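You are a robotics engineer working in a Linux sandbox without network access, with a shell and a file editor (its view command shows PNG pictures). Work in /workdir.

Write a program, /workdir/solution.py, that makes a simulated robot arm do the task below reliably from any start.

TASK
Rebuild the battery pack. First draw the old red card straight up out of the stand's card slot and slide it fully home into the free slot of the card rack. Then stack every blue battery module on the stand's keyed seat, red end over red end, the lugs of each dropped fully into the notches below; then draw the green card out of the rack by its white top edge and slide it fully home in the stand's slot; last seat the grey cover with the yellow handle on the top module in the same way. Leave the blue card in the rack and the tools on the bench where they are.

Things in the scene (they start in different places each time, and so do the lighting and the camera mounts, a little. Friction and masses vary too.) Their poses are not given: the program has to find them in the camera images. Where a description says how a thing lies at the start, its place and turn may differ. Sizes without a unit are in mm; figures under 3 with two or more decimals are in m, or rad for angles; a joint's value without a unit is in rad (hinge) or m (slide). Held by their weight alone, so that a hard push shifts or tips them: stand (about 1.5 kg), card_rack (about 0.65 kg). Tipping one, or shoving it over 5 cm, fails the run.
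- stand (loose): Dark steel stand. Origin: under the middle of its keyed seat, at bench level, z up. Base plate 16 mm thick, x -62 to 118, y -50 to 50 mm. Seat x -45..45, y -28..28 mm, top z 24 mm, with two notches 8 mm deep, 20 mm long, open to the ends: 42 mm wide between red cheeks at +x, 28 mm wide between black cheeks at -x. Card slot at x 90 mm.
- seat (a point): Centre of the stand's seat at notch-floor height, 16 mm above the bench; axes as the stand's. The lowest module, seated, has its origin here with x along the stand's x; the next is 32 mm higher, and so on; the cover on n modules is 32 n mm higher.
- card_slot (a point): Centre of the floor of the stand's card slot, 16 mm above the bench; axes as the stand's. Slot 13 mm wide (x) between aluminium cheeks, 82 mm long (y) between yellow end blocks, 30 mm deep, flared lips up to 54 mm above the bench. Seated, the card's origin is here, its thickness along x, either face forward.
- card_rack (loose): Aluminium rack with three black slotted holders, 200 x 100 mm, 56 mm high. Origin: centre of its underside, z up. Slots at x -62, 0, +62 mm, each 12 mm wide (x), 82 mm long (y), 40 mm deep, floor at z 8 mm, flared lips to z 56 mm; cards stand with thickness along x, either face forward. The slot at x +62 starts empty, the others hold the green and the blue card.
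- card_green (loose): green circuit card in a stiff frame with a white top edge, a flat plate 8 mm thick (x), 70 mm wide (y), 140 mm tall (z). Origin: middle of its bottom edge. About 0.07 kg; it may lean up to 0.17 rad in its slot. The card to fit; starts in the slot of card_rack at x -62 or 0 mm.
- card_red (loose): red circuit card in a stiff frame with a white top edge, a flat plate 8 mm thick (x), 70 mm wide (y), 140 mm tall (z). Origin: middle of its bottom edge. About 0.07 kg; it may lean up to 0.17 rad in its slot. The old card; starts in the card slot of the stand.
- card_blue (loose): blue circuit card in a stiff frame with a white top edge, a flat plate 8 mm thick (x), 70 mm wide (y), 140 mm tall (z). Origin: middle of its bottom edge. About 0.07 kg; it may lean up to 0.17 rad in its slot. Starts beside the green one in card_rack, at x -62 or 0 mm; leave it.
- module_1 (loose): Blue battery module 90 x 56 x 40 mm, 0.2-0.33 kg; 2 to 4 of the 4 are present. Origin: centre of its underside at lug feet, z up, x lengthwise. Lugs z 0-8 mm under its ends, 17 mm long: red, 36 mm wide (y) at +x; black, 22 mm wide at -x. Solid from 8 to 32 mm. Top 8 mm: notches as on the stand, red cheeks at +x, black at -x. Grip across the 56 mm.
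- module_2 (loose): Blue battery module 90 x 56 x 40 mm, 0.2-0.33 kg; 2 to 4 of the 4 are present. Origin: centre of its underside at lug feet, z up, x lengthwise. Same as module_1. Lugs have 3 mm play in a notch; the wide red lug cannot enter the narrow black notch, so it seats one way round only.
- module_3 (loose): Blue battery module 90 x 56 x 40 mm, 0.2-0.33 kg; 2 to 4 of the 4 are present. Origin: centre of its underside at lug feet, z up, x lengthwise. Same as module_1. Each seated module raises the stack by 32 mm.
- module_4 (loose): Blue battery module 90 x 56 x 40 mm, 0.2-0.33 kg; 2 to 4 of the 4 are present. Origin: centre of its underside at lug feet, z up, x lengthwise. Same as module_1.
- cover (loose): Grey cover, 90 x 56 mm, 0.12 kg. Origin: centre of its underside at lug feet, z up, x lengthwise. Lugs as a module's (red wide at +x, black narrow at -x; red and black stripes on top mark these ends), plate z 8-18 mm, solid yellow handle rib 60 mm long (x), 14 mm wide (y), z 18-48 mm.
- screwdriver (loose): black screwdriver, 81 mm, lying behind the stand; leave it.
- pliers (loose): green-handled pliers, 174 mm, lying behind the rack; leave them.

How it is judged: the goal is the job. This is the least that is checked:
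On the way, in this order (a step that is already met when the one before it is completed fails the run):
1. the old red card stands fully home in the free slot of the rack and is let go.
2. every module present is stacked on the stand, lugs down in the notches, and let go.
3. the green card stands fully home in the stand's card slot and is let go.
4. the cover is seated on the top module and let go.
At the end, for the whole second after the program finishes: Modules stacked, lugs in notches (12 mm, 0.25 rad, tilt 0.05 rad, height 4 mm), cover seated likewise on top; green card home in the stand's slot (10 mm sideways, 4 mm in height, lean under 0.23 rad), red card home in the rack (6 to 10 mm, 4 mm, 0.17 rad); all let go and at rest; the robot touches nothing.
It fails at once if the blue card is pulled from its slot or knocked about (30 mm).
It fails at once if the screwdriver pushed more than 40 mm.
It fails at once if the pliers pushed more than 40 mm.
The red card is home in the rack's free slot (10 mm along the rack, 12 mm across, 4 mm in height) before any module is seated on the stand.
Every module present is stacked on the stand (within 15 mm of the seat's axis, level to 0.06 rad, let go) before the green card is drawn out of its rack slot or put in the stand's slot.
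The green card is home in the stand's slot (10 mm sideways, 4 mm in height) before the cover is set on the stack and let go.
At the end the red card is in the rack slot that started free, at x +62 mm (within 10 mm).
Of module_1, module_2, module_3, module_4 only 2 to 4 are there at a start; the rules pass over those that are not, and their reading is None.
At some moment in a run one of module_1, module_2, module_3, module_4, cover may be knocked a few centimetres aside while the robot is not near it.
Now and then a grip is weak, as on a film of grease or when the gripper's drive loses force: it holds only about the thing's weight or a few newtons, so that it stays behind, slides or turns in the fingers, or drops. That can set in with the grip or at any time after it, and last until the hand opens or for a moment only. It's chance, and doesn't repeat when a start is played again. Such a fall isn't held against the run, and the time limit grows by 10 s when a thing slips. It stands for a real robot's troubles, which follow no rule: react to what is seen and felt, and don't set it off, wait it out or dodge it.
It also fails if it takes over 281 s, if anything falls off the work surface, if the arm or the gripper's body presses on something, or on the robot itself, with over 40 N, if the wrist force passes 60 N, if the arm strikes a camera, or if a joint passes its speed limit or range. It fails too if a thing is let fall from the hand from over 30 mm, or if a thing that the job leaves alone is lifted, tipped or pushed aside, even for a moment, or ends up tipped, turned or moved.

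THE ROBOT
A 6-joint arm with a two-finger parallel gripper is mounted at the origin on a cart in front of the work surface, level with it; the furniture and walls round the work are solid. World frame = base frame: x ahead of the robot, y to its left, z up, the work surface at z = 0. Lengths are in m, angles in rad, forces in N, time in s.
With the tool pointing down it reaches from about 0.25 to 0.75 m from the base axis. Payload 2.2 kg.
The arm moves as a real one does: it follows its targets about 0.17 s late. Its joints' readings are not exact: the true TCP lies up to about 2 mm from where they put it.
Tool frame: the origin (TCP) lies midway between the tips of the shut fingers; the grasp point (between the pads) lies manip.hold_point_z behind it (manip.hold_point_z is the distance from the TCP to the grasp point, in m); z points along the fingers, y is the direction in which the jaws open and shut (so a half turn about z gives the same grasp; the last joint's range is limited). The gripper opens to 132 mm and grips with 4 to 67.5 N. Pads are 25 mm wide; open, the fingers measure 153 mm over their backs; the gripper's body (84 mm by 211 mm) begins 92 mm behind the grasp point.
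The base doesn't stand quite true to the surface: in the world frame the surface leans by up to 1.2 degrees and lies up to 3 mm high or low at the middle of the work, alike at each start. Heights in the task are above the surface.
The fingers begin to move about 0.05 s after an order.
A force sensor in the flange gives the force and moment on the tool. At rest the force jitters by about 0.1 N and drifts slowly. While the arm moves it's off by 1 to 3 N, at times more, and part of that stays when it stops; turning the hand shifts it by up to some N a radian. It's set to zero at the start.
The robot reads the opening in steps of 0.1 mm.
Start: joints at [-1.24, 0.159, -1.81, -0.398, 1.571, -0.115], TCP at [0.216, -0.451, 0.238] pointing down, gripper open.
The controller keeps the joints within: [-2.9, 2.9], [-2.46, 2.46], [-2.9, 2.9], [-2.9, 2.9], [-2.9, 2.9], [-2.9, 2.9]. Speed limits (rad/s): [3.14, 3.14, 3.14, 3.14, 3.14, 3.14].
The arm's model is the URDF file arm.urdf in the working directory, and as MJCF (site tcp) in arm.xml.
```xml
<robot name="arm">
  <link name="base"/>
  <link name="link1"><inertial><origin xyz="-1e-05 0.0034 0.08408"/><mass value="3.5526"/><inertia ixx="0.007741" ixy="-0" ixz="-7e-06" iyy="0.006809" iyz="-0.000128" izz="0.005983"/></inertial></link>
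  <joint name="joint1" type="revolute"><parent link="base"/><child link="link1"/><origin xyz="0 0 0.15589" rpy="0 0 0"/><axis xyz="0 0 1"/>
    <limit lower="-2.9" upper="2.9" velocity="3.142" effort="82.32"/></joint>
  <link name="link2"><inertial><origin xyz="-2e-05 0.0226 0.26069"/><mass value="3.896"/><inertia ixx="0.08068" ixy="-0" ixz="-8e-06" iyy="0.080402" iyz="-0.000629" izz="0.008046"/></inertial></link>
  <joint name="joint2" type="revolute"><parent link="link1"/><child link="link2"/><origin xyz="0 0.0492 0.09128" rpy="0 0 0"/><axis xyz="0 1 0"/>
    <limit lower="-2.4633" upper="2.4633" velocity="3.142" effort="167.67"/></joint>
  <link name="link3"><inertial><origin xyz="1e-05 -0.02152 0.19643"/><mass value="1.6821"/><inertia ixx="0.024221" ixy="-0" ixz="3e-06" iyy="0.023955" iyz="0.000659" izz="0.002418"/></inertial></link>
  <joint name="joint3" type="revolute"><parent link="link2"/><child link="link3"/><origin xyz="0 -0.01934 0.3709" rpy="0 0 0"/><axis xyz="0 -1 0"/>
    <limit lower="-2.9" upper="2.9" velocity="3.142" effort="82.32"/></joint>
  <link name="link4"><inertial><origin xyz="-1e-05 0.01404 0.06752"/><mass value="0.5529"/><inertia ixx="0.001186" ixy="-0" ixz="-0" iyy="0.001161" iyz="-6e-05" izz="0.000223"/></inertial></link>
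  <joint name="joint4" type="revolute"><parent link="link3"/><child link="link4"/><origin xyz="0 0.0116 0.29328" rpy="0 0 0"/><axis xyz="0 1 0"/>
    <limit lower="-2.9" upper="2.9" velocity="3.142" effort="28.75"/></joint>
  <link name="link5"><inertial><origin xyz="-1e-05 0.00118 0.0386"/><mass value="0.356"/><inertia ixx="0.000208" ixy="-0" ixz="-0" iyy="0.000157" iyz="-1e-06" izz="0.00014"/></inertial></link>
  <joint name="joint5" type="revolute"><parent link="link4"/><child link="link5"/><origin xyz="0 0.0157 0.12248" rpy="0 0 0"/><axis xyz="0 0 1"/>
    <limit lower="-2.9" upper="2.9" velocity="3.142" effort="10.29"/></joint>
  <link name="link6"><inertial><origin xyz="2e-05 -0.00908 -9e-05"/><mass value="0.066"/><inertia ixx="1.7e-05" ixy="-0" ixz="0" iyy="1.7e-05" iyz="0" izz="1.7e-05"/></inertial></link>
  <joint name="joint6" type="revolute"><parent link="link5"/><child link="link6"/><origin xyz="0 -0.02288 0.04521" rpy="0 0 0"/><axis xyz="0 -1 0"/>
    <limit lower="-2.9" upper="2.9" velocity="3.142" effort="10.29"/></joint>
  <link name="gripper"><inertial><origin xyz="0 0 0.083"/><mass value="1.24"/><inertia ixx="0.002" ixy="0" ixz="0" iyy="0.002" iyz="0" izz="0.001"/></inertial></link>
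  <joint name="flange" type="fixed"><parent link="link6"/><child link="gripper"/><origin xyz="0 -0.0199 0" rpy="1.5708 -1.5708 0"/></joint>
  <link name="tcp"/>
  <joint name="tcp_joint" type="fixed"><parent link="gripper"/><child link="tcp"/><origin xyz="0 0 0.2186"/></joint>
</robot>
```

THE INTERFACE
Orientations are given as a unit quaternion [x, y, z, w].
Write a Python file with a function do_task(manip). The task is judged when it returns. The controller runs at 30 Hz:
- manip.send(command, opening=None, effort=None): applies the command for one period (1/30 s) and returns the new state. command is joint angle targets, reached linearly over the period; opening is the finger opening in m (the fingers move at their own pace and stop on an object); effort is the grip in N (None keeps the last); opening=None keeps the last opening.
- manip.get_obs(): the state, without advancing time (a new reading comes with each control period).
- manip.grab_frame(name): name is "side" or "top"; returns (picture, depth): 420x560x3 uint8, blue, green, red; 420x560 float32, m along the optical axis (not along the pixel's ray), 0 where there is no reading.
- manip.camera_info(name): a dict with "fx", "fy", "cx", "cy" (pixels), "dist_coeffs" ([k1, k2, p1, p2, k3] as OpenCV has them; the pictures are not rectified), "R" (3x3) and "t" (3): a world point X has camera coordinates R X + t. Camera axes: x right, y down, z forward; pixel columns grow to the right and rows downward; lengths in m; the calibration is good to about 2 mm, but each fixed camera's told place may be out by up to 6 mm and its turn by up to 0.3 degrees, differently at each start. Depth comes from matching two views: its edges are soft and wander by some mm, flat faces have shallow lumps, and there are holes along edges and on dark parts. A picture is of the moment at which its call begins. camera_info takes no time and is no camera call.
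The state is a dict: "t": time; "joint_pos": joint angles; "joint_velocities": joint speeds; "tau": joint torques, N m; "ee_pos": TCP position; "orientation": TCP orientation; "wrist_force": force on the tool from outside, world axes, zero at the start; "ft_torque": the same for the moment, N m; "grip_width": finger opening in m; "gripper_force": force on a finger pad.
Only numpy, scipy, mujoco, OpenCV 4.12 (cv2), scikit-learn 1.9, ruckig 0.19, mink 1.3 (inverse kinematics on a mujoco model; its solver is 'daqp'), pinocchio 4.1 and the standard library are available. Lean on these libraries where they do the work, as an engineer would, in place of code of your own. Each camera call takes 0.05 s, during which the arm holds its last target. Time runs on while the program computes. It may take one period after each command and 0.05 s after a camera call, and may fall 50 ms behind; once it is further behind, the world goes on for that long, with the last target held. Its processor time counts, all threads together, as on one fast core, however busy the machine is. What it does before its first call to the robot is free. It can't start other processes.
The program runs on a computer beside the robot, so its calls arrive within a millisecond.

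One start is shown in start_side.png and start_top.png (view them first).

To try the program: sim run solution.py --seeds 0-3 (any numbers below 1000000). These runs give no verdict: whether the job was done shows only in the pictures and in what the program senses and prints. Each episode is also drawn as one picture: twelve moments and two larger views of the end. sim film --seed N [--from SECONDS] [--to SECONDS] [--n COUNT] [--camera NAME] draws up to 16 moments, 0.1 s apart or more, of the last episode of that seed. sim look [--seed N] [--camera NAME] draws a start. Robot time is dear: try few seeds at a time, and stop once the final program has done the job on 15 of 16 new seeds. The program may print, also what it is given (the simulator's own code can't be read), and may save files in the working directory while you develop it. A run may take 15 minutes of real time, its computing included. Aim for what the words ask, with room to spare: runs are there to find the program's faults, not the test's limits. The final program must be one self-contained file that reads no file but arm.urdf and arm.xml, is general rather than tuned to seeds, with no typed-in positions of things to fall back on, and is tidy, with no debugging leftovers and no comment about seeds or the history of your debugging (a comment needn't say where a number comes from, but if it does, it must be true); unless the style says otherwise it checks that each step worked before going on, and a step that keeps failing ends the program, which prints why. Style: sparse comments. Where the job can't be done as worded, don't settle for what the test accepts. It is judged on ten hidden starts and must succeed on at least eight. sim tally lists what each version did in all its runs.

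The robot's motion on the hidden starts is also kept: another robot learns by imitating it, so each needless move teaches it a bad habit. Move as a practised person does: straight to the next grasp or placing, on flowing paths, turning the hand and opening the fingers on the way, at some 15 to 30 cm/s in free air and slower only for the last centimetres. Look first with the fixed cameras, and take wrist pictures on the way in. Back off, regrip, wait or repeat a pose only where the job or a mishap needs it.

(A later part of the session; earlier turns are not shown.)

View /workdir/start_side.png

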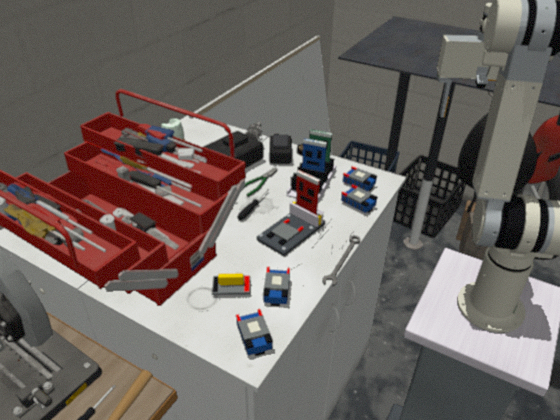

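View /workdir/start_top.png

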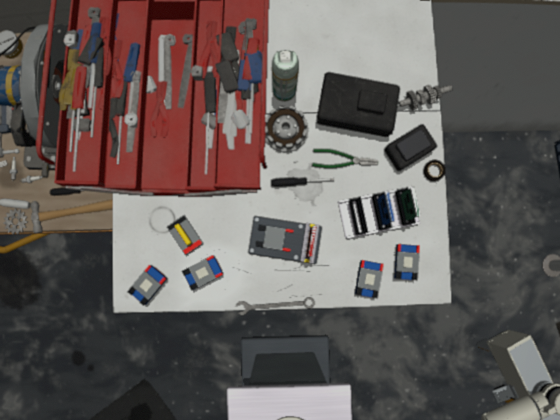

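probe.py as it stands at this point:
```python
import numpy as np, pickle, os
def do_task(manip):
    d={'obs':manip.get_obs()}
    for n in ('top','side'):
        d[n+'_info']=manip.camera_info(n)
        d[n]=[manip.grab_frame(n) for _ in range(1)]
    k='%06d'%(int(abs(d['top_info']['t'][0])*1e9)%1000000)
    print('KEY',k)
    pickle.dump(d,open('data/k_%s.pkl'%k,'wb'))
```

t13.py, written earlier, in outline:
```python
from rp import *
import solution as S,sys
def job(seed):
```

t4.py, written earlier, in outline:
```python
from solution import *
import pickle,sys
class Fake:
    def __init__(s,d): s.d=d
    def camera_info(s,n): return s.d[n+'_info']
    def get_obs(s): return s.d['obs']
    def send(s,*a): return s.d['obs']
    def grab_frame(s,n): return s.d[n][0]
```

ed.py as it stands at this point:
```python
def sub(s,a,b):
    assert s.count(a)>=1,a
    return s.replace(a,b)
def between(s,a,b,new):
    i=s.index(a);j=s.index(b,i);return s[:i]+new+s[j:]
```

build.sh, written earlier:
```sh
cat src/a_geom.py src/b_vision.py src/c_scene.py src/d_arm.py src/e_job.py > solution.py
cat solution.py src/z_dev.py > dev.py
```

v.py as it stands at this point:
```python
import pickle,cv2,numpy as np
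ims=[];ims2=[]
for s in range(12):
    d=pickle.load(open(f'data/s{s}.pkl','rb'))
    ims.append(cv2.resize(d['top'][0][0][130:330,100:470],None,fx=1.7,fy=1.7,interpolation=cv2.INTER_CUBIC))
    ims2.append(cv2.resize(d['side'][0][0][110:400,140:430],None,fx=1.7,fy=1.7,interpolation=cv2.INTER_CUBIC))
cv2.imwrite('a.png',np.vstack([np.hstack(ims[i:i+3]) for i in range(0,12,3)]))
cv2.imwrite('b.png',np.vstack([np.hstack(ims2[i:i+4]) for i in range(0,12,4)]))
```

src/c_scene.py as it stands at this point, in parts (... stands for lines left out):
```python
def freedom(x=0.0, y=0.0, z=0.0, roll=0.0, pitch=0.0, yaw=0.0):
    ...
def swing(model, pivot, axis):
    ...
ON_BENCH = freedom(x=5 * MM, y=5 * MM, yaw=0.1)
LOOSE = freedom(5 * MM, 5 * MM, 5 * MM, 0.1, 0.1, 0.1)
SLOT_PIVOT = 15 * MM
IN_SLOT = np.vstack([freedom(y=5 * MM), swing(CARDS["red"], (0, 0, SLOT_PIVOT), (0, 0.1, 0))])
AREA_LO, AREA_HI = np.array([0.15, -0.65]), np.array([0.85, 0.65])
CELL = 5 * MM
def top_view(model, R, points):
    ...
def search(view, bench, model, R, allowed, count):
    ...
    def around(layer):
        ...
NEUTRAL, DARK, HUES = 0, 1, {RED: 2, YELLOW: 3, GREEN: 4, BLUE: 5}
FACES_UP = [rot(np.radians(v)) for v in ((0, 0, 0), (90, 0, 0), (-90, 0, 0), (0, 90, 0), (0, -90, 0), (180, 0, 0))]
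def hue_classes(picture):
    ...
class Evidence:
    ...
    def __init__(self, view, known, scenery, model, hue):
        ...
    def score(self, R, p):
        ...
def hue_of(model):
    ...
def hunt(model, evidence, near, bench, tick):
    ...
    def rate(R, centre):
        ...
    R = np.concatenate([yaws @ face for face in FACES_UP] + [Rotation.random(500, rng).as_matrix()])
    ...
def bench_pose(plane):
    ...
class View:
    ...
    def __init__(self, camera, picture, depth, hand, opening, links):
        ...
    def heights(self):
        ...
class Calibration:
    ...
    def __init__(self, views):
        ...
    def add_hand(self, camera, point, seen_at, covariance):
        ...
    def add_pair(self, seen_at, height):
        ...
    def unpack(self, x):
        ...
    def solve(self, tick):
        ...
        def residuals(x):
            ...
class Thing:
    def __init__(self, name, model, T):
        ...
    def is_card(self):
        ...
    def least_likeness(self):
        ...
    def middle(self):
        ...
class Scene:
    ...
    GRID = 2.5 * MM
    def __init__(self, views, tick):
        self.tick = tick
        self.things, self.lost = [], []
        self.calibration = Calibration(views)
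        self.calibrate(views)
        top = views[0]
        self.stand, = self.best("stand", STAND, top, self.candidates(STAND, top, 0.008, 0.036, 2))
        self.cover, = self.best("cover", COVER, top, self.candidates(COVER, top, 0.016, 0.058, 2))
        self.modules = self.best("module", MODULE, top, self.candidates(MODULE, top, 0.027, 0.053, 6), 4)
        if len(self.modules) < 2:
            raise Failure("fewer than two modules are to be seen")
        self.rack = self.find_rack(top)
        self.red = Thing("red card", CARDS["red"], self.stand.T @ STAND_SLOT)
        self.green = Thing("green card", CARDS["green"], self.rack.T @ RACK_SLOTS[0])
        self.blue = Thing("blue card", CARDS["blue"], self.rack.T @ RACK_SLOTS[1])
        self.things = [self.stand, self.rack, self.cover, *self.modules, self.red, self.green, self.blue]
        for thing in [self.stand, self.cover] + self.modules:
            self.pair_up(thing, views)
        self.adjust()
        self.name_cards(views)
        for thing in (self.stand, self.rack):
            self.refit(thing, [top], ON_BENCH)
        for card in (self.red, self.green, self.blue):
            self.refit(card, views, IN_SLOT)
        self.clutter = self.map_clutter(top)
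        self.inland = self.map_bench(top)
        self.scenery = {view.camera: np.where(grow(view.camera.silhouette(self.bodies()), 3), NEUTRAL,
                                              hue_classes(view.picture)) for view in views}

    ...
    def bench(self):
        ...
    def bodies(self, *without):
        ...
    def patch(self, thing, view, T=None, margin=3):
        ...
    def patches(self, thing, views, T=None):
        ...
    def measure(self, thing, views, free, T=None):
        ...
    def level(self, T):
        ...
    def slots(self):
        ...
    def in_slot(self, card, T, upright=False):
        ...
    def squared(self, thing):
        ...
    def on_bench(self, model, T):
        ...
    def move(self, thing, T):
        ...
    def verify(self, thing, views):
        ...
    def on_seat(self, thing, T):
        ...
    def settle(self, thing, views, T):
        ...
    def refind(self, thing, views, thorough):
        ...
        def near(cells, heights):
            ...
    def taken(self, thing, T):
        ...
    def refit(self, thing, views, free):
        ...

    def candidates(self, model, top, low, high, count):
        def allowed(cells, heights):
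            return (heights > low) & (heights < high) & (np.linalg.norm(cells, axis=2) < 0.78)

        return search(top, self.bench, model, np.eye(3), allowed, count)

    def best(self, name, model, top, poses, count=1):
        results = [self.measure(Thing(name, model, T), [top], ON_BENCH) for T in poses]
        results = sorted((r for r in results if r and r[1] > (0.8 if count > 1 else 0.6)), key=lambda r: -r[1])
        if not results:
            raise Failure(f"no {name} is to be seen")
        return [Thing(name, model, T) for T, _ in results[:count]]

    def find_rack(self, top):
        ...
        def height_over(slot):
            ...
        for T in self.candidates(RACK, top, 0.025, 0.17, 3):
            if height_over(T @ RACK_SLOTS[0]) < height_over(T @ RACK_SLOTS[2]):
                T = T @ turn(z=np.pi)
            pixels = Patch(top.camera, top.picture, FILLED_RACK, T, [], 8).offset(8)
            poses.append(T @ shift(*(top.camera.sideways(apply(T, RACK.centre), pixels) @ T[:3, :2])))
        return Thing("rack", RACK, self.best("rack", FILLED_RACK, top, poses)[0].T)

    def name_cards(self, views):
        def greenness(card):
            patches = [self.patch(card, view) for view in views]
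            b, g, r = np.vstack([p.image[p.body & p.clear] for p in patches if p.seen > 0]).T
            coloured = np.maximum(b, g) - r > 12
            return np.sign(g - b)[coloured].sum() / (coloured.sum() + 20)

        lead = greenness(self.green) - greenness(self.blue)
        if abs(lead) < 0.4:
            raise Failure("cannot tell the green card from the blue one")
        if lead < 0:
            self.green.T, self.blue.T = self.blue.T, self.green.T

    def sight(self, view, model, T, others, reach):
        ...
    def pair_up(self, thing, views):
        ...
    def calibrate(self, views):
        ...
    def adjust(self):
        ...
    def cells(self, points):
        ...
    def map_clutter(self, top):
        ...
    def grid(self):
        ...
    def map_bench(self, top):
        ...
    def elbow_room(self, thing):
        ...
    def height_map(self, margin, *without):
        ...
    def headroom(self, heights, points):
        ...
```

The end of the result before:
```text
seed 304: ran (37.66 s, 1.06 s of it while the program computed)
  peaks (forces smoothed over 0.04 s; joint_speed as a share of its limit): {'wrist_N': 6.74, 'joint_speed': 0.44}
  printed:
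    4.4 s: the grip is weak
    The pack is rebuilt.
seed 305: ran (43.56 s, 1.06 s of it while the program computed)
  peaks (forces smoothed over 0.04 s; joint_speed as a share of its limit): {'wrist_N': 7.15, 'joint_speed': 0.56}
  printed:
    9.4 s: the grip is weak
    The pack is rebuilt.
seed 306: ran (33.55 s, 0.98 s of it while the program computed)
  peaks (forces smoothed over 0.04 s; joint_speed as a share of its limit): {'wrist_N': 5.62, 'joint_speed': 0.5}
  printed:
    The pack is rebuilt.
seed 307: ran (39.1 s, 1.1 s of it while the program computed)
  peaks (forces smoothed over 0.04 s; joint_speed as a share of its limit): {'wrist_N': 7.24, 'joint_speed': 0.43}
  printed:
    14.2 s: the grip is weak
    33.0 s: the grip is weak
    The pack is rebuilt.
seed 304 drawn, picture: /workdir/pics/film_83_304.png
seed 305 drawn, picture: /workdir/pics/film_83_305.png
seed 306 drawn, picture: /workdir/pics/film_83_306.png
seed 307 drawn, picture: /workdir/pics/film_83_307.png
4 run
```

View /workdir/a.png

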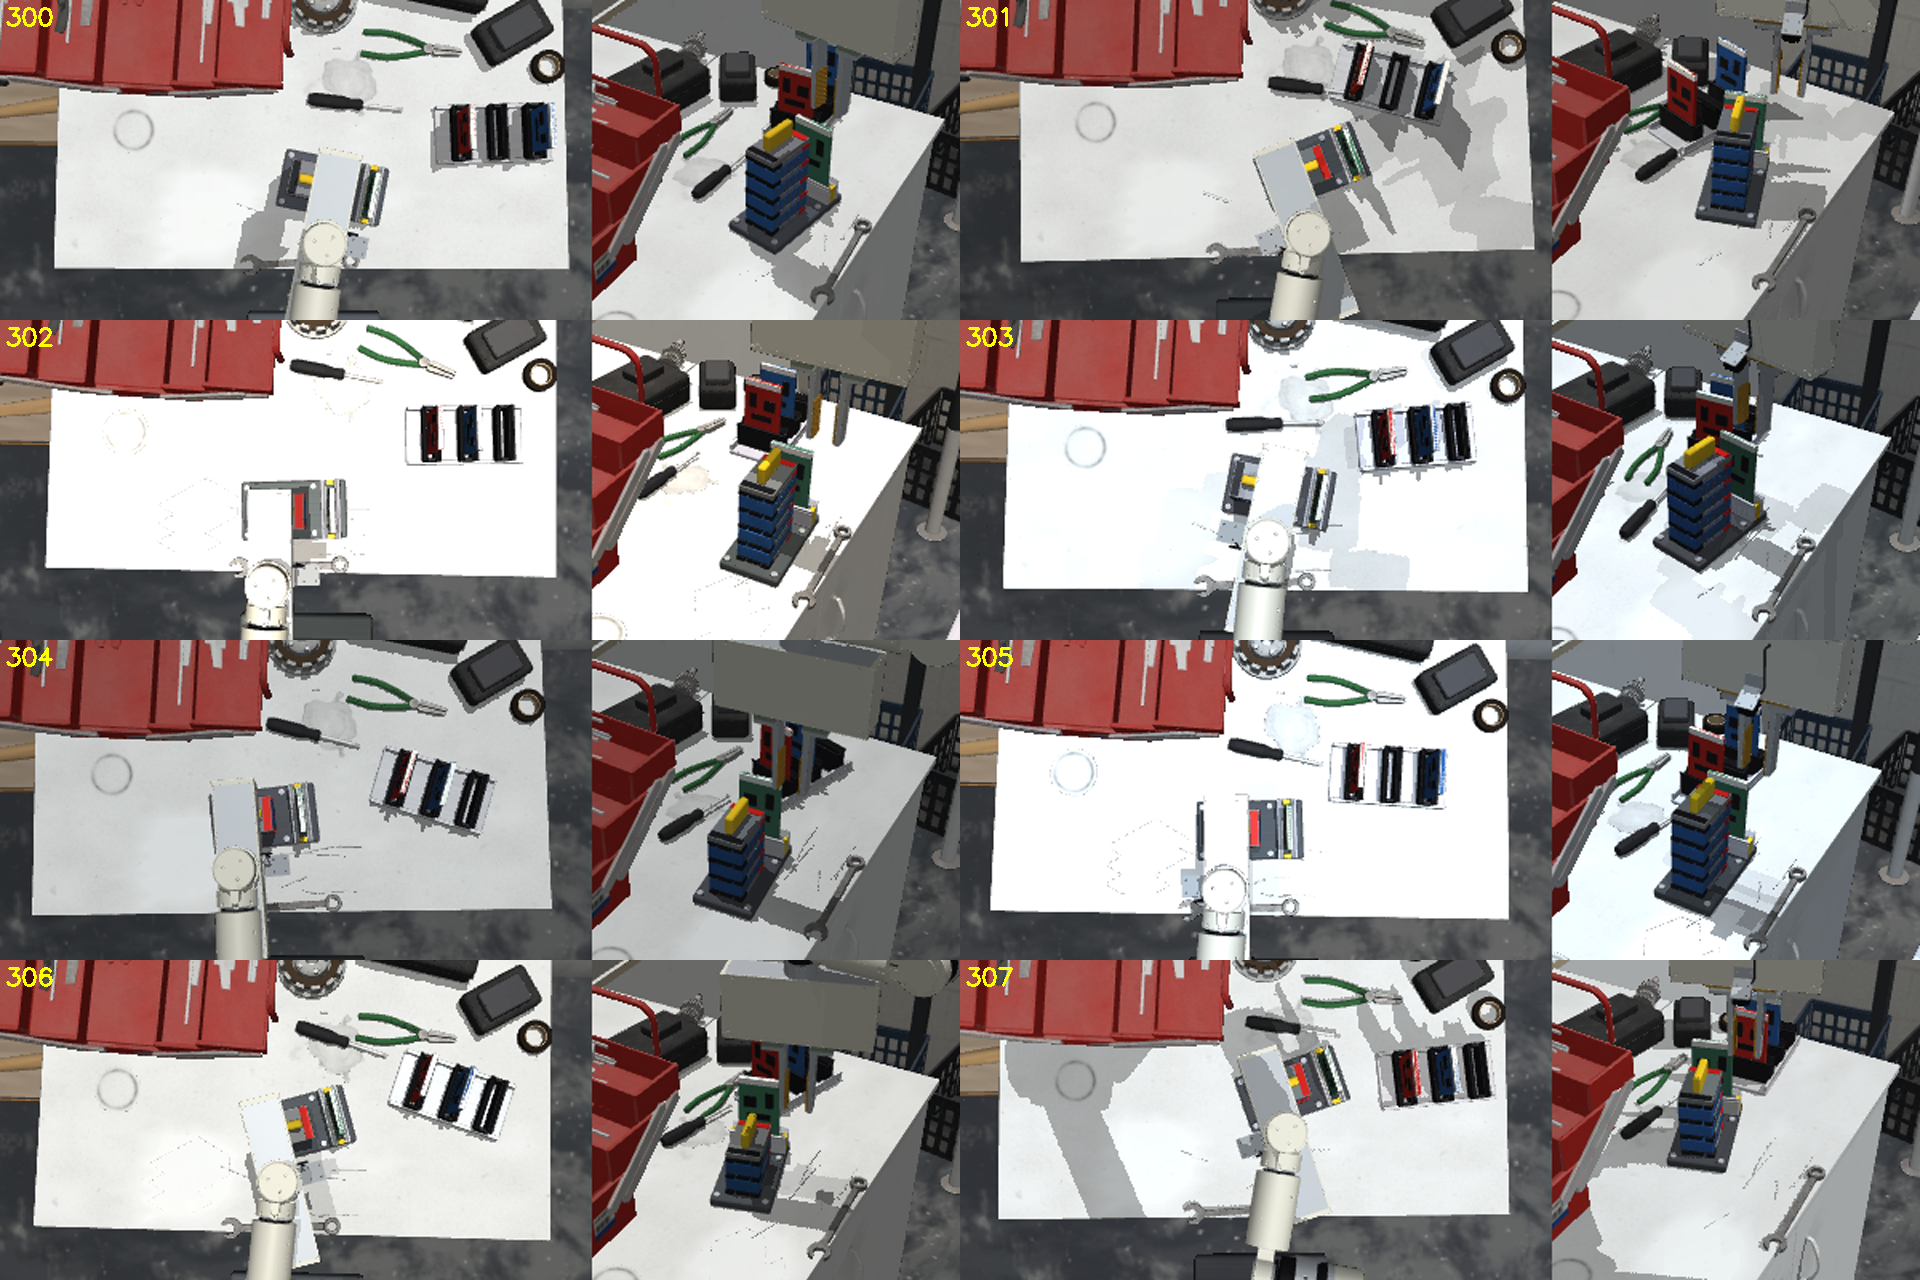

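```bash
cd /workdir && sim film --seed 301 --from 0 --to 40.5 --n 4 --camera top; sim tally | tail -1; sim run solution.py --seeds 308-311
```

View /workdir/pics/part_8_301.png

```text
picture: /workdir/pics/part_8_301.png
version 27, solution.py as it stands: 8 runs, on seeds 300-307; peak wrist force 10 N, highest fall 0 mm, largest shift of a thing to be left alone 3 mm
seed 308: ran (38.56 s, 1.02 s of it while the program computed)
  peaks (forces smoothed over 0.04 s; joint_speed as a share of its limit): {'wrist_N': 7.69, 'joint_speed': 0.6}
  printed:
    The pack is rebuilt.
seed 309: ran (1.73 s, 0.27 s of it while the program computed)
  peaks (forces smoothed over 0.04 s; joint_speed as a share of its limit): {'wrist_N': 0.03, 'joint_speed': 0.0}
  printed:
    Stopped: no stand is to be seen
seed 310: ran (41.68 s, 1.08 s of it while the program computed)
  peaks (forces smoothed over 0.04 s; joint_speed as a share of its limit): {'wrist_N': 7.86, 'joint_speed': 0.66}
  printed:
    The pack is rebuilt.
seed 311: ran (41.93 s, 1.06 s of it while the program computed)
  peaks (forces smoothed over 0.04 s; joint_speed as a share of its limit): {'wrist_N': 7.87, 'joint_speed': 0.57}
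  printed:
    The pack is rebuilt.
seed 308 drawn, picture: /workdir/pics/film_87_308.png
seed 309 drawn, picture: /workdir/pics/film_87_309.png
seed 310 drawn, picture: /workdir/pics/film_87_310.png
seed 311 drawn, picture: /workdir/pics/film_87_311.png
4 run
```

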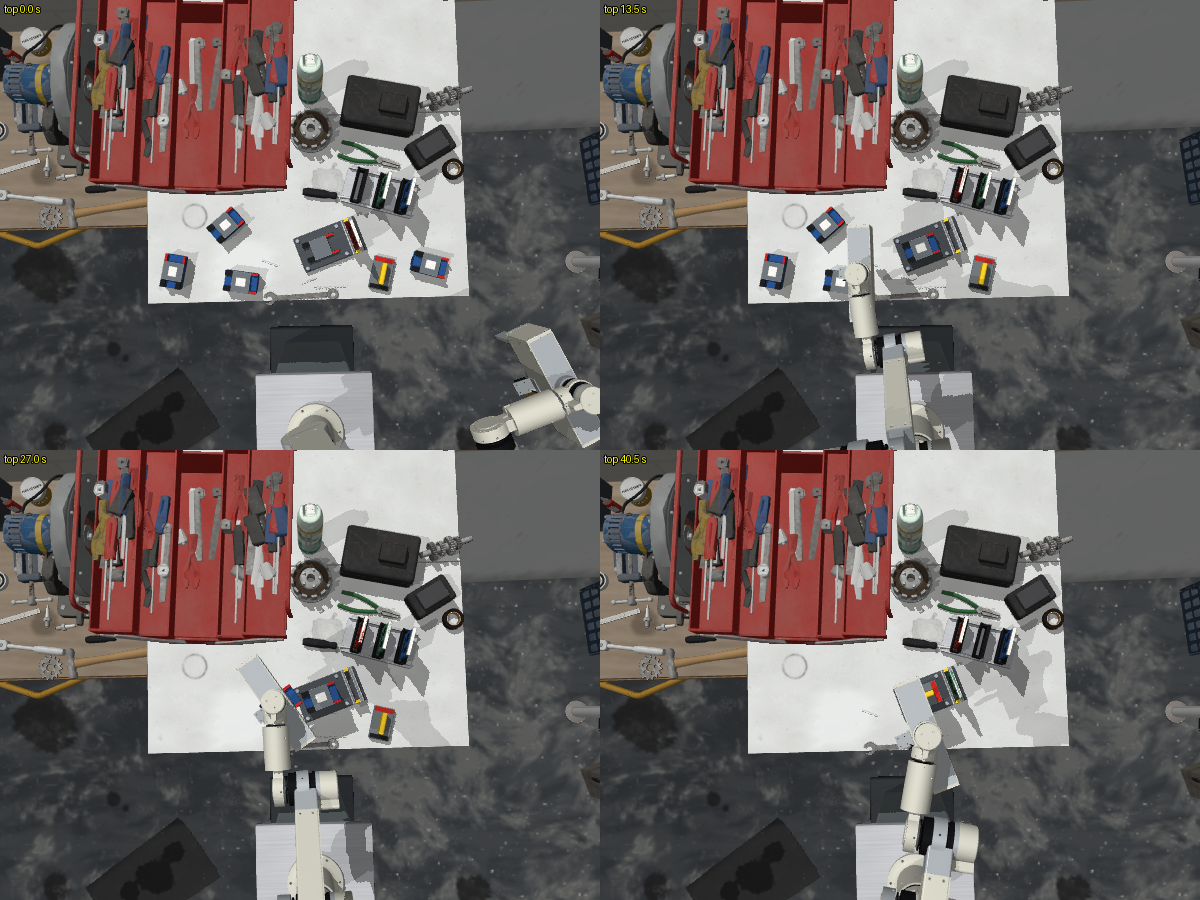

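```bash
cd /workdir && cat > grab.sh <<'P'
sim run probe.py --seeds $1 > o.txt; python - <<'Q'
import re,os
for s,k in re.findall(r'(?s)seed (\d+): .*?KEY (\d+)',open('o.txt').read()): os.rename(f'data/k_{k}.pkl',f'data/s{s}.pkl')
Q
P
sh grab.sh 309; cat > t21.py <<'P'
from t13 import *
from t4 import overlay
d=pickle.load(open('data/s309.pkl','rb'));arm=Arm(Fake(d));arm.guarded=False;V=arm.look('top','side')
sc=Scene.__new__(Scene);sc.tick=lambda:0;sc.things,sc.lost=[],[];sc.calibration=Calibration(V);sc.calibrate(V)
C=sc.candidates(STAND,V[0],.008,.036,5);R=[sc.measure(Thing('s',STAND,T),V[:1],ON_BENCH) for T in C]
for T,r in zip(C,R): print(T[:3,3]*1e3,round(yaw_of(T),2),r[0][:3,3]*1e3,round(yaw_of(r[0]),2),r[1])
sl=np.s_[130:330,100:460]
h=cv2.applyColorMap(np.clip(V[0].heights[sl]*4000+30,0,255).astype(np.uint8),cv2.COLORMAP_JET)
cv2.imwrite('a.png',np.vstack([overlay(V[0],[(STAND,R[0][0])],sl,3),cv2.resize(h,None,fx=3,fy=3)]))
P
OMP_NUM_THREADS=1 python t21.py
```

View /workdir/a.png

```text
[531.3 -32.2  -5.5] -1.44 [533.4 -31.5  -5.4] -1.48 0.6001717448234558
[533.6 -42.7  -5.4] 1.7 [534.5 -42.7  -5.4] 1.66 0.4427458345890045
[ 566.3 -267.7   -3.9] 1.44 [ 566.1 -267.4   -3.9] 1.43 0.2666448950767517
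```

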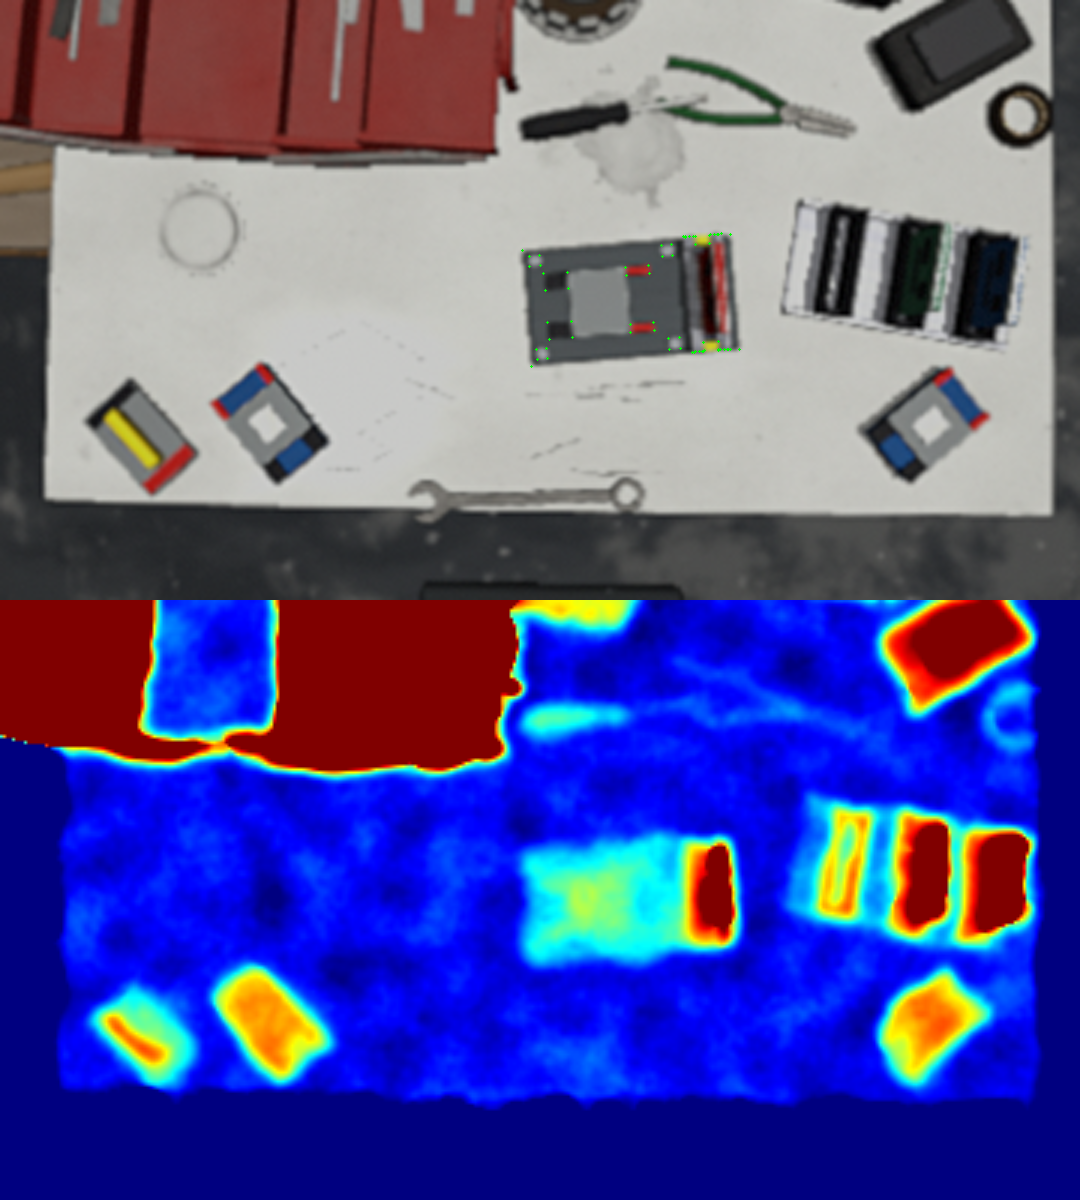

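```bash
cd /workdir && sh grab.sh 400-419; cat > t22.py <<'P'
from t13 import *
import glob,re
FS=Model(STAND.boxes+[(86,94,-35,35,16,143,RED),(86,94,-35,35,143,156,WHITE)],(10,0,18))
def starts():
    for f in sorted(glob.glob('data/[sr][0-9]*.pkl')):
        try: d=pickle.load(open(f,'rb'))
        except Exception: continue
        if 'frames' in d:
            fr=[(n,o,(cv2.imdecode(x[0],-1),(cv2.imdecode(x[1],-1)/1e4).astype(np.float32))) if x[0].ndim<3 else (n,o,x) for n,o,x in d['frames'][:2]]
            d={**d,'obs':fr[0][1],'top':[fr[0][2]],'side':[fr[1][2]]}
        arm=Arm(Fake(d));arm.guarded=False;arm.tick=lambda:0;yield f[5:-4],arm,arm.look('top','side')
if __name__=='__main__':
  for name,arm,V in starts():
    sc=Scene.__new__(Scene);sc.tick=lambda:0;sc.things,sc.lost=[],[];sc.calibration=Calibration(V);sc.calibrate(V)
    q=lambda M,C:[round(float(r[1]),2) for T in C if (r:=sc.measure(Thing('s',M,T),V[:1],ON_BENCH))]
    C=sc.candidates(STAND,V[0],.008,.036,3)
    b=Scene.best;out=[]
    def spy(s,n,M,top,P,count=1): out.append(q(M,P));return b(s,n,M,top,P,count)
    Scene.best=spy;sc.find_rack(V[0]);Scene.best=b
    print(name,q(STAND,C),q(FS,C),'cover',q(COVER,sc.candidates(COVER,V[0],.016,.058,2)),'mod',q(MODULE,sc.candidates(MODULE,V[0],.027,.053,6)),'rack',out[0])
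P
OMP_NUM_THREADS=1 python t22.py
```

```text
r1 [0.73, 0.41, 0.28] [0.76, 0.48, 0.21] cover [0.97, 0.42] mod [0.96, 0.95, 0.95] rack [0.86, 0.62, 0.53]
r10 [0.79, 0.45, 0.27] [0.84, 0.45, 0.21] cover [0.98, 0.46] mod [0.97, 0.96, 0.96] rack [0.89, 0.75, 0.63]
r100 [0.77, 0.44] [0.85, 0.4] cover [0.97, 0.46] mod [0.96, 0.96, 0.95] rack [0.94, 0.59, 0.55]
r101 [0.8, 0.46, 0.26] [0.81, 0.52, 0.17] cover [0.97, 0.42] mod [0.95, 0.95] rack [0.91]
r102 [0.81, 0.46, 0.29] [0.87, 0.44, 0.34] cover [0.96, 0.5] mod [0.97, 0.96] rack [0.93, 0.59, 0.87]
r103 [0.87, 0.46, 0.27] [0.87, 0.49, 0.22] cover [0.97, 0.5] mod [0.97, 0.96, 0.95, 0.96, 0.64] rack [0.95, 0.87, 0.66]
r104 [0.74, 0.47, 0.25] [0.84, 0.32, 0.18] cover [0.98, 0.5] mod [0.96, 0.96, 0.95, 0.68] rack [0.92, 0.62, 0.81]
r105 [0.77, 0.46, 0.26] [0.79, 0.45, 0.19] cover [0.95, 0.51] mod [0.96, 0.96, 0.96, 0.96] rack [0.92, 0.57, 0.46]
r106 [0.81, 0.45, 0.38] [0.9, 0.38, 0.21] cover [0.95, 0.44] mod [0.94, 0.94, 0.33] rack [0.91, 0.7, 0.57]
r107 [0.8, 0.48, 0.24] [0.83, 0.4, 0.31] cover [0.95, 0.5] mod [0.96, 0.96, 0.94] rack [0.95, 0.56, 0.59]
r11 [0.84, 0.44, 0.25] [0.89, 0.45, 0.19] cover [0.95, 0.51] mod [0.96, 0.95, 0.92, 0.34] rack [0.88, 0.62, 0.53]
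r12 [0.79, 0.48, 0.36] [0.88, 0.4, 0.41] cover [0.98, 0.51] mod [0.97, 0.96, 0.96] rack [0.94, 0.52, 0.57]
r13 [0.8, 0.47, 0.27] [0.82, 0.44, 0.28] cover [0.96, 0.48] mod [0.96, 0.96] rack [0.92, 0.63, 0.71]
r206 [0.7, 0.43, 0.24] [0.8, 0.4, 0.16] cover [0.92, 0.45] mod [0.96, 0.96, 0.96, 0.96] rack [0.86, 0.43, 0.37]
r4 [0.78, 0.48, 0.3] [0.8, 0.39, 0.15] cover [0.96, 0.37] mod [0.96, 0.96, 0.96] rack [0.96, 0.55, 0.58]
r5 [0.75, 0.45, 0.26] [0.75, 0.52, 0.2] cover [0.97, 0.49] mod [0.95, 0.95] rack [0.93, 0.57]
r6 [0.8, 0.48, 0.26] [0.83, 0.39, 0.25] cover [0.97, 0.45] mod [0.95, 0.97, 0.96, 0.95] rack [0.93, 0.56, 0.52]
r7 [0.85, 0.45, 0.26] [0.87, 0.45, 0.23] cover [0.97, 0.49] mod [0.96, 0.96, 0.97, 0.94] rack [0.9, 0.48, 0.49]
r8 [0.74, 0.47] [0.75, 0.4] cover [0.96, 0.49] mod [0.94, 0.93, 0.93] rack [0.96, 0.58, 0.59]
r9 [0.8, 0.47, 0.29] [0.82, 0.44, 0.23] cover [0.96, 0.46] mod [0.95, 0.95] rack [0.92, 0.62, 0.69]
s0 [0.86, 0.42, 0.31] [0.9, 0.53, 0.21] cover [0.97, 0.49] mod [0.96, 0.95, 0.97, 0.97] rack [0.94, 0.65, 0.77]
s1 [0.76, 0.41, 0.28] [0.79, 0.48, 0.21] cover [0.97, 0.44] mod [0.96, 0.95, 0.95] rack [0.87, 0.64, 0.53]
s10 [0.79, 0.45, 0.27] [0.84, 0.45, 0.21] cover [0.98] mod [0.97, 0.96, 0.96] rack [0.9, 0.76, 0.63]
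s11 [0.77, 0.44, 0.25] [0.81, 0.45, 0.2] cover [0.94, 0.52] mod [0.96, 0.95, 0.92, 0.63, 0.34] rack [0.87, 0.52, 0.61]
s2 [0.82, 0.45, 0.26] [0.88, 0.46, 0.2] cover [0.94, 0.5] mod [0.96, 0.94, 0.93] rack [0.88, 0.52]
s201 [0.81, 0.48, 0.29] [0.83, 0.42, 0.13] cover [0.97, 0.45] mod [0.95, 0.95, 0.95, 0.95, 0.66] rack [0.95, 0.64, 0.57]
s3 [0.82, 0.46, 0.36] [0.83, 0.45, 0.28] cover [0.95, 0.48] mod [0.96, 0.95, 0.38] rack [0.96, 0.54, 0.64]
s309 [0.6, 0.44, 0.27] [0.64, 0.55, 0.19] cover [0.96, 0.31] mod [0.95, 0.92] rack [0.92, 0.54]
s4 [0.77, 0.48, 0.3] [0.79, 0.39, 0.15] cover [0.96, 0.48] mod [0.96, 0.96, 0.96] rack [0.95, 0.57, 0.57]
s400 [0.63, 0.33, 0.22] [0.68, 0.44, 0.17] cover [0.96, 0.33] mod [0.95, 0.96, 0.94, 0.95] rack [0.91, 0.63, 0.75]
s401 [0.65, 0.47, 0.26] [0.84, 0.34, 0.15] cover [0.95, 0.5] mod [0.97, 0.96] rack [0.97, 0.66, 0.69]
s402 [0.73, 0.46, 0.27] [0.84, 0.4, 0.15] cover [0.94, 0.51] mod [0.96, 0.97, 0.95, 0.96] rack [0.92, 0.85, 0.61]
s403 [0.78, 0.49, 0.26] [0.77, 0.42, 0.2] cover [0.95, 0.49] mod [0.95, 0.96, 0.94] rack [0.93, 0.65, 0.75]
s404 [0.7, 0.46] [0.77, 0.38] cover [0.97, 0.49] mod [0.96, 0.97, 0.97] rack [0.92, 0.62, 0.78]
s405 [0.75, 0.46, 0.28] [0.82, 0.58, 0.22] cover [0.96, 0.46] mod [0.96, 0.95, 0.96] rack [0.9, 0.59, 0.15]
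s406 [0.81, 0.42, 0.27] [0.84, 0.51, 0.2] cover [0.97, 0.5] mod [0.97, 0.97] rack [0.95, 0.64]
s407 [0.8, 0.46, 0.36] [0.78, 0.48, 0.3] cover [0.97, 0.51] mod [0.96, 0.95, 0.96] rack [0.94, 0.67, 0.78]
s408 [0.83, 0.43, 0.29] [0.86, 0.5, 0.2] cover [0.98, 0.51] mod [0.97, 0.96] rack [0.89, 0.6, 0.63]
s409 [0.85, 0.44, 0.26] [0.87, 0.49, 0.19] cover [0.97, 0.51] mod [0.96, 0.96, 0.95, 0.36] rack [0.96, 0.62]
s410 [0.63, 0.46, 0.26] [0.62, 0.49, 0.23] cover [0.97, 0.45] mod [0.96, 0.97, 0.96, 0.96] rack [0.9, 0.53, 0.51]
s411 [0.81, 0.45, 0.28] [0.82, 0.44, 0.2] cover [0.95, 0.5] mod [0.96, 0.97, 0.94, 0.91] rack [0.96, 0.61, 0.54]
s412 [0.83, 0.47, 0.25] [0.87, 0.45, 0.23] cover [0.97] mod [0.95, 0.95, 0.65] rack [0.94, 0.56, 0.8]
s413 [0.84, 0.48, 0.28] [0.86, 0.44, 0.14] cover [0.96, 0.51] mod [0.95, 0.95] rack [0.96, 0.6, 0.53]
s414 [0.75, 0.45, 0.28] [0.77, 0.55, 0.18] cover [0.95, 0.49] mod [0.94, 0.95, 0.94] rack [0.94, 0.57]
s415 [0.75, 0.45, 0.33] [0.85, 0.38, 0.31] cover [0.96, 0.52] mod [0.94, 0.94] rack [0.95, 0.68, 0.63]
s416 [0.63, 0.46, 0.26] [0.63, 0.37, 0.23] cover [0.95, 0.51] mod [0.94, 0.95] rack [0.9, 0.5, 0.49]
s417 [0.75, 0.47, 0.35] [0.72, 0.4, 0.38] cover [0.95, 0.5] mod [0.95, 0.94, 0.94, 0.42] rack [0.87, 0.5, 0.52]
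s418 [0.77, 0.48, 0.32] [0.86, 0.37, 0.13] cover [0.96, 0.51] mod [0.97, 0.96, 0.96, 0.61] rack [0.94, 0.64, 0.57]
s419 [0.8, 0.46, 0.35] [0.87, 0.38, 0.36] cover [0.95, 0.49] mod [0.93, 0.93] rack [0.95, 0.51, 0.84]
s5 [0.74, 0.45, 0.26] [0.74, 0.52, 0.2] cover [0.97, 0.49] mod [0.95, 0.95, 0.35] rack [0.93, 0.57]
s6 [0.81, 0.48, 0.26] [0.85, 0.39, 0.25] cover [0.97, 0.44] mod [0.95, 0.97, 0.96, 0.95] rack [0.92, 0.55, 0.5]
s7 [0.84, 0.45, 0.26] [0.87, 0.45, 0.23] cover [0.97, 0.49] mod [0.96, 0.96, 0.97, 0.95] rack [0.9, 0.49, 0.48]
s8 [0.76, 0.47] [0.78, 0.4] cover [0.96, 0.5] mod [0.94, 0.93, 0.93] rack [0.96, 0.59, 0.58]
s9 [0.8, 0.47, 0.29] [0.81, 0.44, 0.23] cover [0.96, 0.51] mod [0.95, 0.95] rack [0.91, 0.61, 0.68]
```

```bash
cd /workdir && cat > t23.py <<'P'
from t22 import *
Z=Model([(80,104,-37,37,40,156,RED)])
for name,arm,V in starts():
    if name[0]=='s' and int(name[1:])<12: continue
    sc=Scene.__new__(Scene);sc.tick=lambda:0;sc.things,sc.lost=[],[];sc.calibration=Calibration(V);sc.calibrate(V)
    C=sc.candidates(STAND,V[0],.008,.036,2);o=[]
    for T in C:
        sc.things=[Thing('c',CARDS['red'],T@STAND_SLOT)];o.append(round(float(sc.measure(Thing('s',STAND,T),V[:1],ON_BENCH)[1]),2))
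    sc.things=[];b=Scene.best;out=[]
    def spy(s,n,M,top,P,count=1):
        R=sorted([s.measure(Thing('s',M,T),V[:1],ON_BENCH) for T in P],key=lambda r:-r[1])
        out.extend((round(float(r[1]),2),round(np.linalg.norm((r[0]-R[0][0])[:2,3])*1e3),round(float(yaw_of(inv(R[0][0])@r[0])),2)) for r in R[1:] if r[1]>.7);return b(s,n,M,top,P,count)
    Scene.best=spy;sc.find_rack(V[0]);Scene.best=b
    print(name,o,out)
P
OMP_NUM_THREADS=1 python t23.py
```

```text
r1 [0.79, 0.34] []
r10 [0.85, 0.45] [(0.75, 62, -3.14)]
r100 [0.89, 0.36] []
r101 [0.82, 0.42] []
r102 [0.88, 0.43] [(0.87, 15, 0.06)]
r103 [0.93, 0.43] [(0.87, 62, 3.14)]
r104 [0.9, 0.43] [(0.81, 13, -0.01)]
r105 [0.88, 0.43] []
r106 [0.91, 0.4] []
r107 [0.92, 0.45] []
r11 [0.92, 0.41] []
r12 [0.9, 0.48] []
r13 [0.89, 0.4] [(0.71, 16, 3.06)]
r206 [0.76, 0.38] []
r4 [0.93, 0.45] []
r5 [0.8, 0.43] []
r6 [0.91, 0.45] []
r7 [0.91, 0.38] []
r8 [0.86, 0.43] []
r9 [0.88, 0.39] []
s201 [0.91, 0.47] []
s309 [0.86, 0.43] []
s400 [0.85, 0.3] [(0.75, 61, -3.14)]
s401 [0.83, 0.44] []
s402 [0.85, 0.47] [(0.85, 62, 3.13)]
s403 [0.89, 0.49] [(0.75, 13, 3.07)]
s404 [0.88, 0.42] [(0.78, 15, 0.06)]
s405 [0.93, 0.47] []
s406 [0.92, 0.38] []
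s407 [0.93, 0.41] [(0.78, 15, 3.08)]
s408 [0.92, 0.38] []
s409 [0.91, 0.4] []
s410 [0.87, 0.4] []
s411 [0.89, 0.4] []
s412 [0.9, 0.45] [(0.8, 13, 0.02)]
s413 [0.92, 0.48] []
s414 [0.86, 0.47] []
s415 [0.86, 0.45] []
s416 [0.77, 0.45] []
s417 [0.91, 0.43] []
s418 [0.89, 0.45] []
s419 [0.9, 0.44] [(0.84, 16, 0.0)]
```

```bash
cd /workdir && python - <<'P'
from ed import *
s=open('src/c_scene.py').read()
s=sub(s,'''        self.stand, = self.best("stand", STAND, top, self.candidates(STAND, top, 0.008, 0.036, 2))
''','''        self.stand = self.find_stand(top)
''')
s=between(s,"    def best(self","    def name_cards",'''    def best(self, name, model, top, poses, count=1, hiding=lambda T: []):
        """The things that fit best from the given poses; hiding gives the bodies that partly hide one."""
        results = []
        for T in poses:
            patches = [Patch(top.camera, top.picture, model, T, top.robot + hiding(T), 3)]
            if patches[0].seen > 0.25:
                T = fit(patches, T, ON_BENCH)[0]
                results.append((T, likeness(patches, T)))
        results = sorted((r for r in results if r[1] > (0.8 if count > 1 else 0.6)), key=lambda r: -r[1])
        if not results:
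            raise Failure(f"no {name} is to be seen")
        return [Thing(name, model, T) for T, _ in results[:count]]

    def find_stand(self, top):
        return self.best("stand", STAND, top, self.candidates(STAND, top, 0.008, 0.036, 2),
                         hiding=lambda T: [(CARDS["red"], T @ STAND_SLOT)])[0]

    def find_rack(self, top):
        """The cards hide part of the rack and tell its ends apart, so it is fitted with them in place."""
        def height_over(slot, *levels):
            points = apply(slot, [(0, y * MM, z * MM) for y in (-20, 0, 20) for z in levels])
            u, v = np.rint(top.camera.pixels(points)).astype(int).T
            return np.median(top.heights[v.clip(0, 419), u.clip(0, 559)])

        def aligned(T):
            pixels = Patch(top.camera, top.picture, FILLED_RACK, T, [], 8).offset(8)
            return T @ shift(*(top.camera.sideways(apply(T, RACK.centre), pixels) @ T[:3, :2]))

        poses = []
        for T in self.candidates(RACK, top, 0.025, 0.17, 3):
            first, last = (height_over(T @ slot, 90, 110, 130) for slot in RACK_SLOTS[::2])
            poses.append(aligned(T @ turn(z=np.pi * (first < last))))
        note("rack", [round(float(height_over(T @ RACK_SLOTS[2], 30, 40, 50)) * 1e3) for T in poses])
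        poses = [T for T in poses if height_over(T @ RACK_SLOTS[2], 30, 40, 50) > 0.014] or poses
        T = self.best("rack", FILLED_RACK, top, poses)[0].T
        return Thing("rack", RACK, self.best("rack", FILLED_RACK, top, [T, aligned(T)])[0].T)

''')
open('src/c_scene.py','w').write(s)
P
sh build.sh; cat > t24.py <<'P'
from t22 import *
for name,arm,V in starts():
    if name[0]=='s' and int(name[1:])<12: continue
    t=time.process_time();sc=Scene(V,lambda:0);t=time.process_time()-t;top=V[0]
    def h(T):
        p=apply(T@RACK_SLOTS[2],[(0,y*MM,z*MM) for y in (-20,0,20) for z in (30,40,50)]);u,v=np.rint(top.camera.pixels(p)).astype(int).T;return round(float(np.median(top.heights[v,u]))*1e3)
    L=[round(float(likeness(sc.patches(th,V if th.is_card else V[:1]),th.T)),2) for th in sc.things]
    j=Job.__new__(Job);j.arm=arm;j.scene=sc;j.move=None;j.unchecked=[];o=[]
    R=sc.rack.T
    try:
      while due:=j.due():
        mv=j.choose(due);j.arm.recent[-1]=place_of(j.goal(mv.thing)@(mv.way if mv.rest is None else np.eye(4))@mv.grasp.T)
        o.append('%d/%d%s'%(mv.grasp.width,round(np.degrees(lean(mv.grasp.T))),'' if mv.rest is None else 'REST'));mv.thing.T=j.goal(mv.thing) if mv.rest is None else mv.rest
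    except Failure as e: o.append(str(e))
    print(name,round(t,2),h(R),h(R@shift(-.062)@turn(z=np.pi)),L,' '.join(o))
P
OMP_NUM_THREADS=1 python t24.py
```

```text
r1 1.9 27 -872 [0.81, 0.87, 0.97, 0.96, 0.95, 0.96, 0.89, 0.9, 0.9] 8/0 56/0 56/0 56/0 8/0 14/0
r10 1.6 32 -879 [0.85, 0.87, 0.98, 0.97, 0.96, 0.96, 0.88, 0.93, 0.96] 8/0 56/0 56/0 56/0 8/0 14/0
r100 1.9 28 -1 [0.89, 0.95, 0.97, 0.96, 0.96, 0.95, 0.93, 0.88, 0.87] 8/0 56/0 56/0 56/0 8/0 14/0
r101 1.81 24 -5 [0.84, 0.89, 0.98, 0.96, 0.96, 0.91, 0.91, 0.92] 8/0 90/0 56/0 8/0 14/0
r102 1.78 33 0 [0.9, 0.93, 0.96, 0.97, 0.96, 0.94, 0.94, 0.94] 8/0 56/0 56/0 8/0 14/0
r103 2.0 25 -889 [0.94, 0.96, 0.97, 0.97, 0.96, 0.96, 0.95, 0.93, 0.93, 0.94] 8/0 56/0 56/0 56/0 56/0 8/0 14/15
r104 1.84 31 0 [0.91, 0.9, 0.98, 0.96, 0.96, 0.95, 0.84, 0.95, 0.91] 8/0 56/15 56/15 56/15 8/0 14/0
r105 1.71 29 -4 [0.89, 0.96, 0.95, 0.96, 0.96, 0.96, 0.95, 0.89, 0.9, 0.89] 8/0 56/15 56/15 56/15 56/0 8/0 14/0
r106 1.83 27 0 [0.92, 0.91, 0.95, 0.95, 0.94, 0.93, 0.93, 0.91] 8/0 56/0 56/0 8/0 14/15
r107 1.88 27 0 [0.92, 0.96, 0.95, 0.96, 0.96, 0.94, 0.87, 0.92, 0.93] 8/0 90/0 56/30 56/0 8/0 14/0
r11 1.78 25 -860 [0.91, 0.9, 0.94, 0.96, 0.95, 0.92, 0.94, 0.9, 0.89] 8/0 56/0 56/0 56/0 8/0 14/0
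r12 1.86 29 0 [0.91, 0.94, 0.98, 0.97, 0.96, 0.96, 0.84, 0.91, 0.92] 8/0 56/0 56/0 56/0 8/0 14/0
r13 1.8 26 -751 [0.92, 0.9, 0.96, 0.96, 0.96, 0.87, 0.93, 0.93] 8/0 56/0 56/0 8/0 14/0
r206 1.92 29 1 [0.76, 0.83, 0.92, 0.97, 0.96, 0.96, 0.96, 0.93, 0.89, 0.91] 8/0 56/0 56/0 56/0 56/0 8/0 14/0
r4 1.97 27 -1 [0.93, 0.97, 0.95, 0.96, 0.96, 0.95, 0.79, 0.93, 0.94] 8/0 56/0 56/0 56/0 8/0 14/0
r5 1.7 30 -19 [0.83, 0.92, 0.97, 0.95, 0.95, 0.86, 0.92, 0.91] 8/0 56/0 56/0 8/0 14/0
r6 2.01 22 -1 [0.92, 0.96, 0.97, 0.97, 0.96, 0.96, 0.95, 0.84, 0.9, 0.91] 8/0 56/15 56/15 56/15 56/0 8/0 14/0
r7 2.07 25 -1 [0.93, 0.95, 0.97, 0.97, 0.96, 0.96, 0.94, 0.86, 0.88, 0.84] 8/0 56/15 56/0 56/0 56/0 8/0 14/0
r8 1.7 24 3 [0.86, 0.97, 0.96, 0.94, 0.94, 0.93, 0.87, 0.9, 0.9] 8/0 56/0 56/15 56/0 8/0 14/0
r9 1.77 30 -847 [0.89, 0.94, 0.96, 0.95, 0.95, 0.85, 0.88, 0.9] 8/0 56/0 56/0 8/0 14/0
s201 2.02 28 0 [0.91, 0.96, 0.97, 0.96, 0.96, 0.96, 0.95, 0.83, 0.93, 0.94] 8/0 56/0 56/0 56/15 56/0 8/0 14/0
s309 1.7 27 -40 [0.86, 0.92, 0.96, 0.95, 0.92, 0.84, 0.91, 0.9] 8/0 56/0 56/0 8/0 14/0
s400 1.87 25 -875 [0.85, 0.92, 0.96, 0.96, 0.95, 0.95, 0.94, 0.82, 0.91, 0.92] 8/0 56/15 56/0 56/0 56/0 8/0 14/0
s401 1.44 28 -854 [0.85, 0.98, 0.95, 0.97, 0.96, 0.94, 0.94, 0.95] 8/0 56/0 56/0 8/0 14/0
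s402 1.85 36 -889 [0.89, 0.97, 0.94, 0.97, 0.96, 0.96, 0.95, 0.92, 0.89, 0.91] 8/0 56/15 56/15 56/0 56/0 8/0 14/0
s403 1.8 31 -859 [0.89, 0.97, 0.95, 0.96, 0.95, 0.94, 0.85, 0.94, 0.89] 8/0 56/0 56/15 56/0 8/0 14/0
s404 1.45 23 0 [0.84, 0.89, 0.97, 0.97, 0.96, 0.96, 0.88, 0.9, 0.93] 8/0 56/0 56/0 56/15 8/0 14/0
s405 1.42 27 -868 [0.93, 0.95, 0.97, 0.96, 0.96, 0.95, 0.92, 0.9, 0.89] 8/0 56/0 56/0 56/0 8/0 14/0
s406 1.48 30 -2 [0.93, 0.96, 0.97, 0.97, 0.97, 0.91, 0.95, 0.96] 8/0 56/0 56/0 8/0 14/0
s407 1.69 28 -876 [0.93, 0.96, 0.97, 0.96, 0.96, 0.96, 0.85, 0.92, 0.93] 8/0 56/0 56/0 56/0 8/0 14/0
s408 1.43 28 -864 [0.93, 0.96, 0.98, 0.97, 0.97, 0.91, 0.92, 0.85] 8/0 56/0 56/0 8/0 14/0
s409 1.72 28 -8 [0.91, 0.98, 0.97, 0.96, 0.96, 0.95, 0.89, 0.92, 0.94] 8/0 56/0 56/0 56/0 8/0 14/0
s410 1.87 25 -1 [0.9, 0.93, 0.97, 0.97, 0.96, 0.95, 0.95, 0.8, 0.92, 0.87] 8/0 56/0 56/0 56/0 56/0 8/0 14/0
s411 1.49 35 -2 [0.91, 0.96, 0.95, 0.97, 0.96, 0.94, 0.91, 0.89, 0.93, 0.96] 8/0 56/0 56/0 56/0 56/0 8/0 14/0
s412 1.7 26 0 [0.9, 0.94, 0.97, 0.95, 0.95, 0.87, 0.92, 0.93] 8/0 56/0 56/0 8/0 14/0
s413 1.63 26 0 [0.92, 0.97, 0.96, 0.95, 0.95, 0.91, 0.93, 0.94] 8/0 56/0 56/0 8/0 14/0
s414 1.44 30 -13 [0.87, 0.96, 0.95, 0.95, 0.94, 0.94, 0.86, 0.9, 0.91] 8/0 56/0 56/0 56/0 8/0 14/0
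s415 1.66 28 1 [0.88, 0.95, 0.97, 0.95, 0.94, 0.9, 0.94, 0.94] 8/0 56/0 56/0 8/0 14/0
s416 1.57 23 2 [0.8, 0.91, 0.95, 0.95, 0.94, 0.75, 0.87, 0.9] 8/0 56/15 56/0 8/0 14/0
s417 1.59 24 -3 [0.92, 0.87, 0.95, 0.95, 0.94, 0.94, 0.82, 0.88, 0.94] 8/0 56/0 56/0 56/0 8/0 14/0
s418 1.74 28 -3 [0.89, 0.94, 0.96, 0.97, 0.97, 0.96, 0.83, 0.93, 0.95] 8/0 56/15 56/15 56/0 8/0 14/0
s419 1.74 28 1 [0.91, 0.95, 0.96, 0.93, 0.93, 0.9, 0.93, 0.92] 8/0 56/0 56/0 8/0 14/0
```

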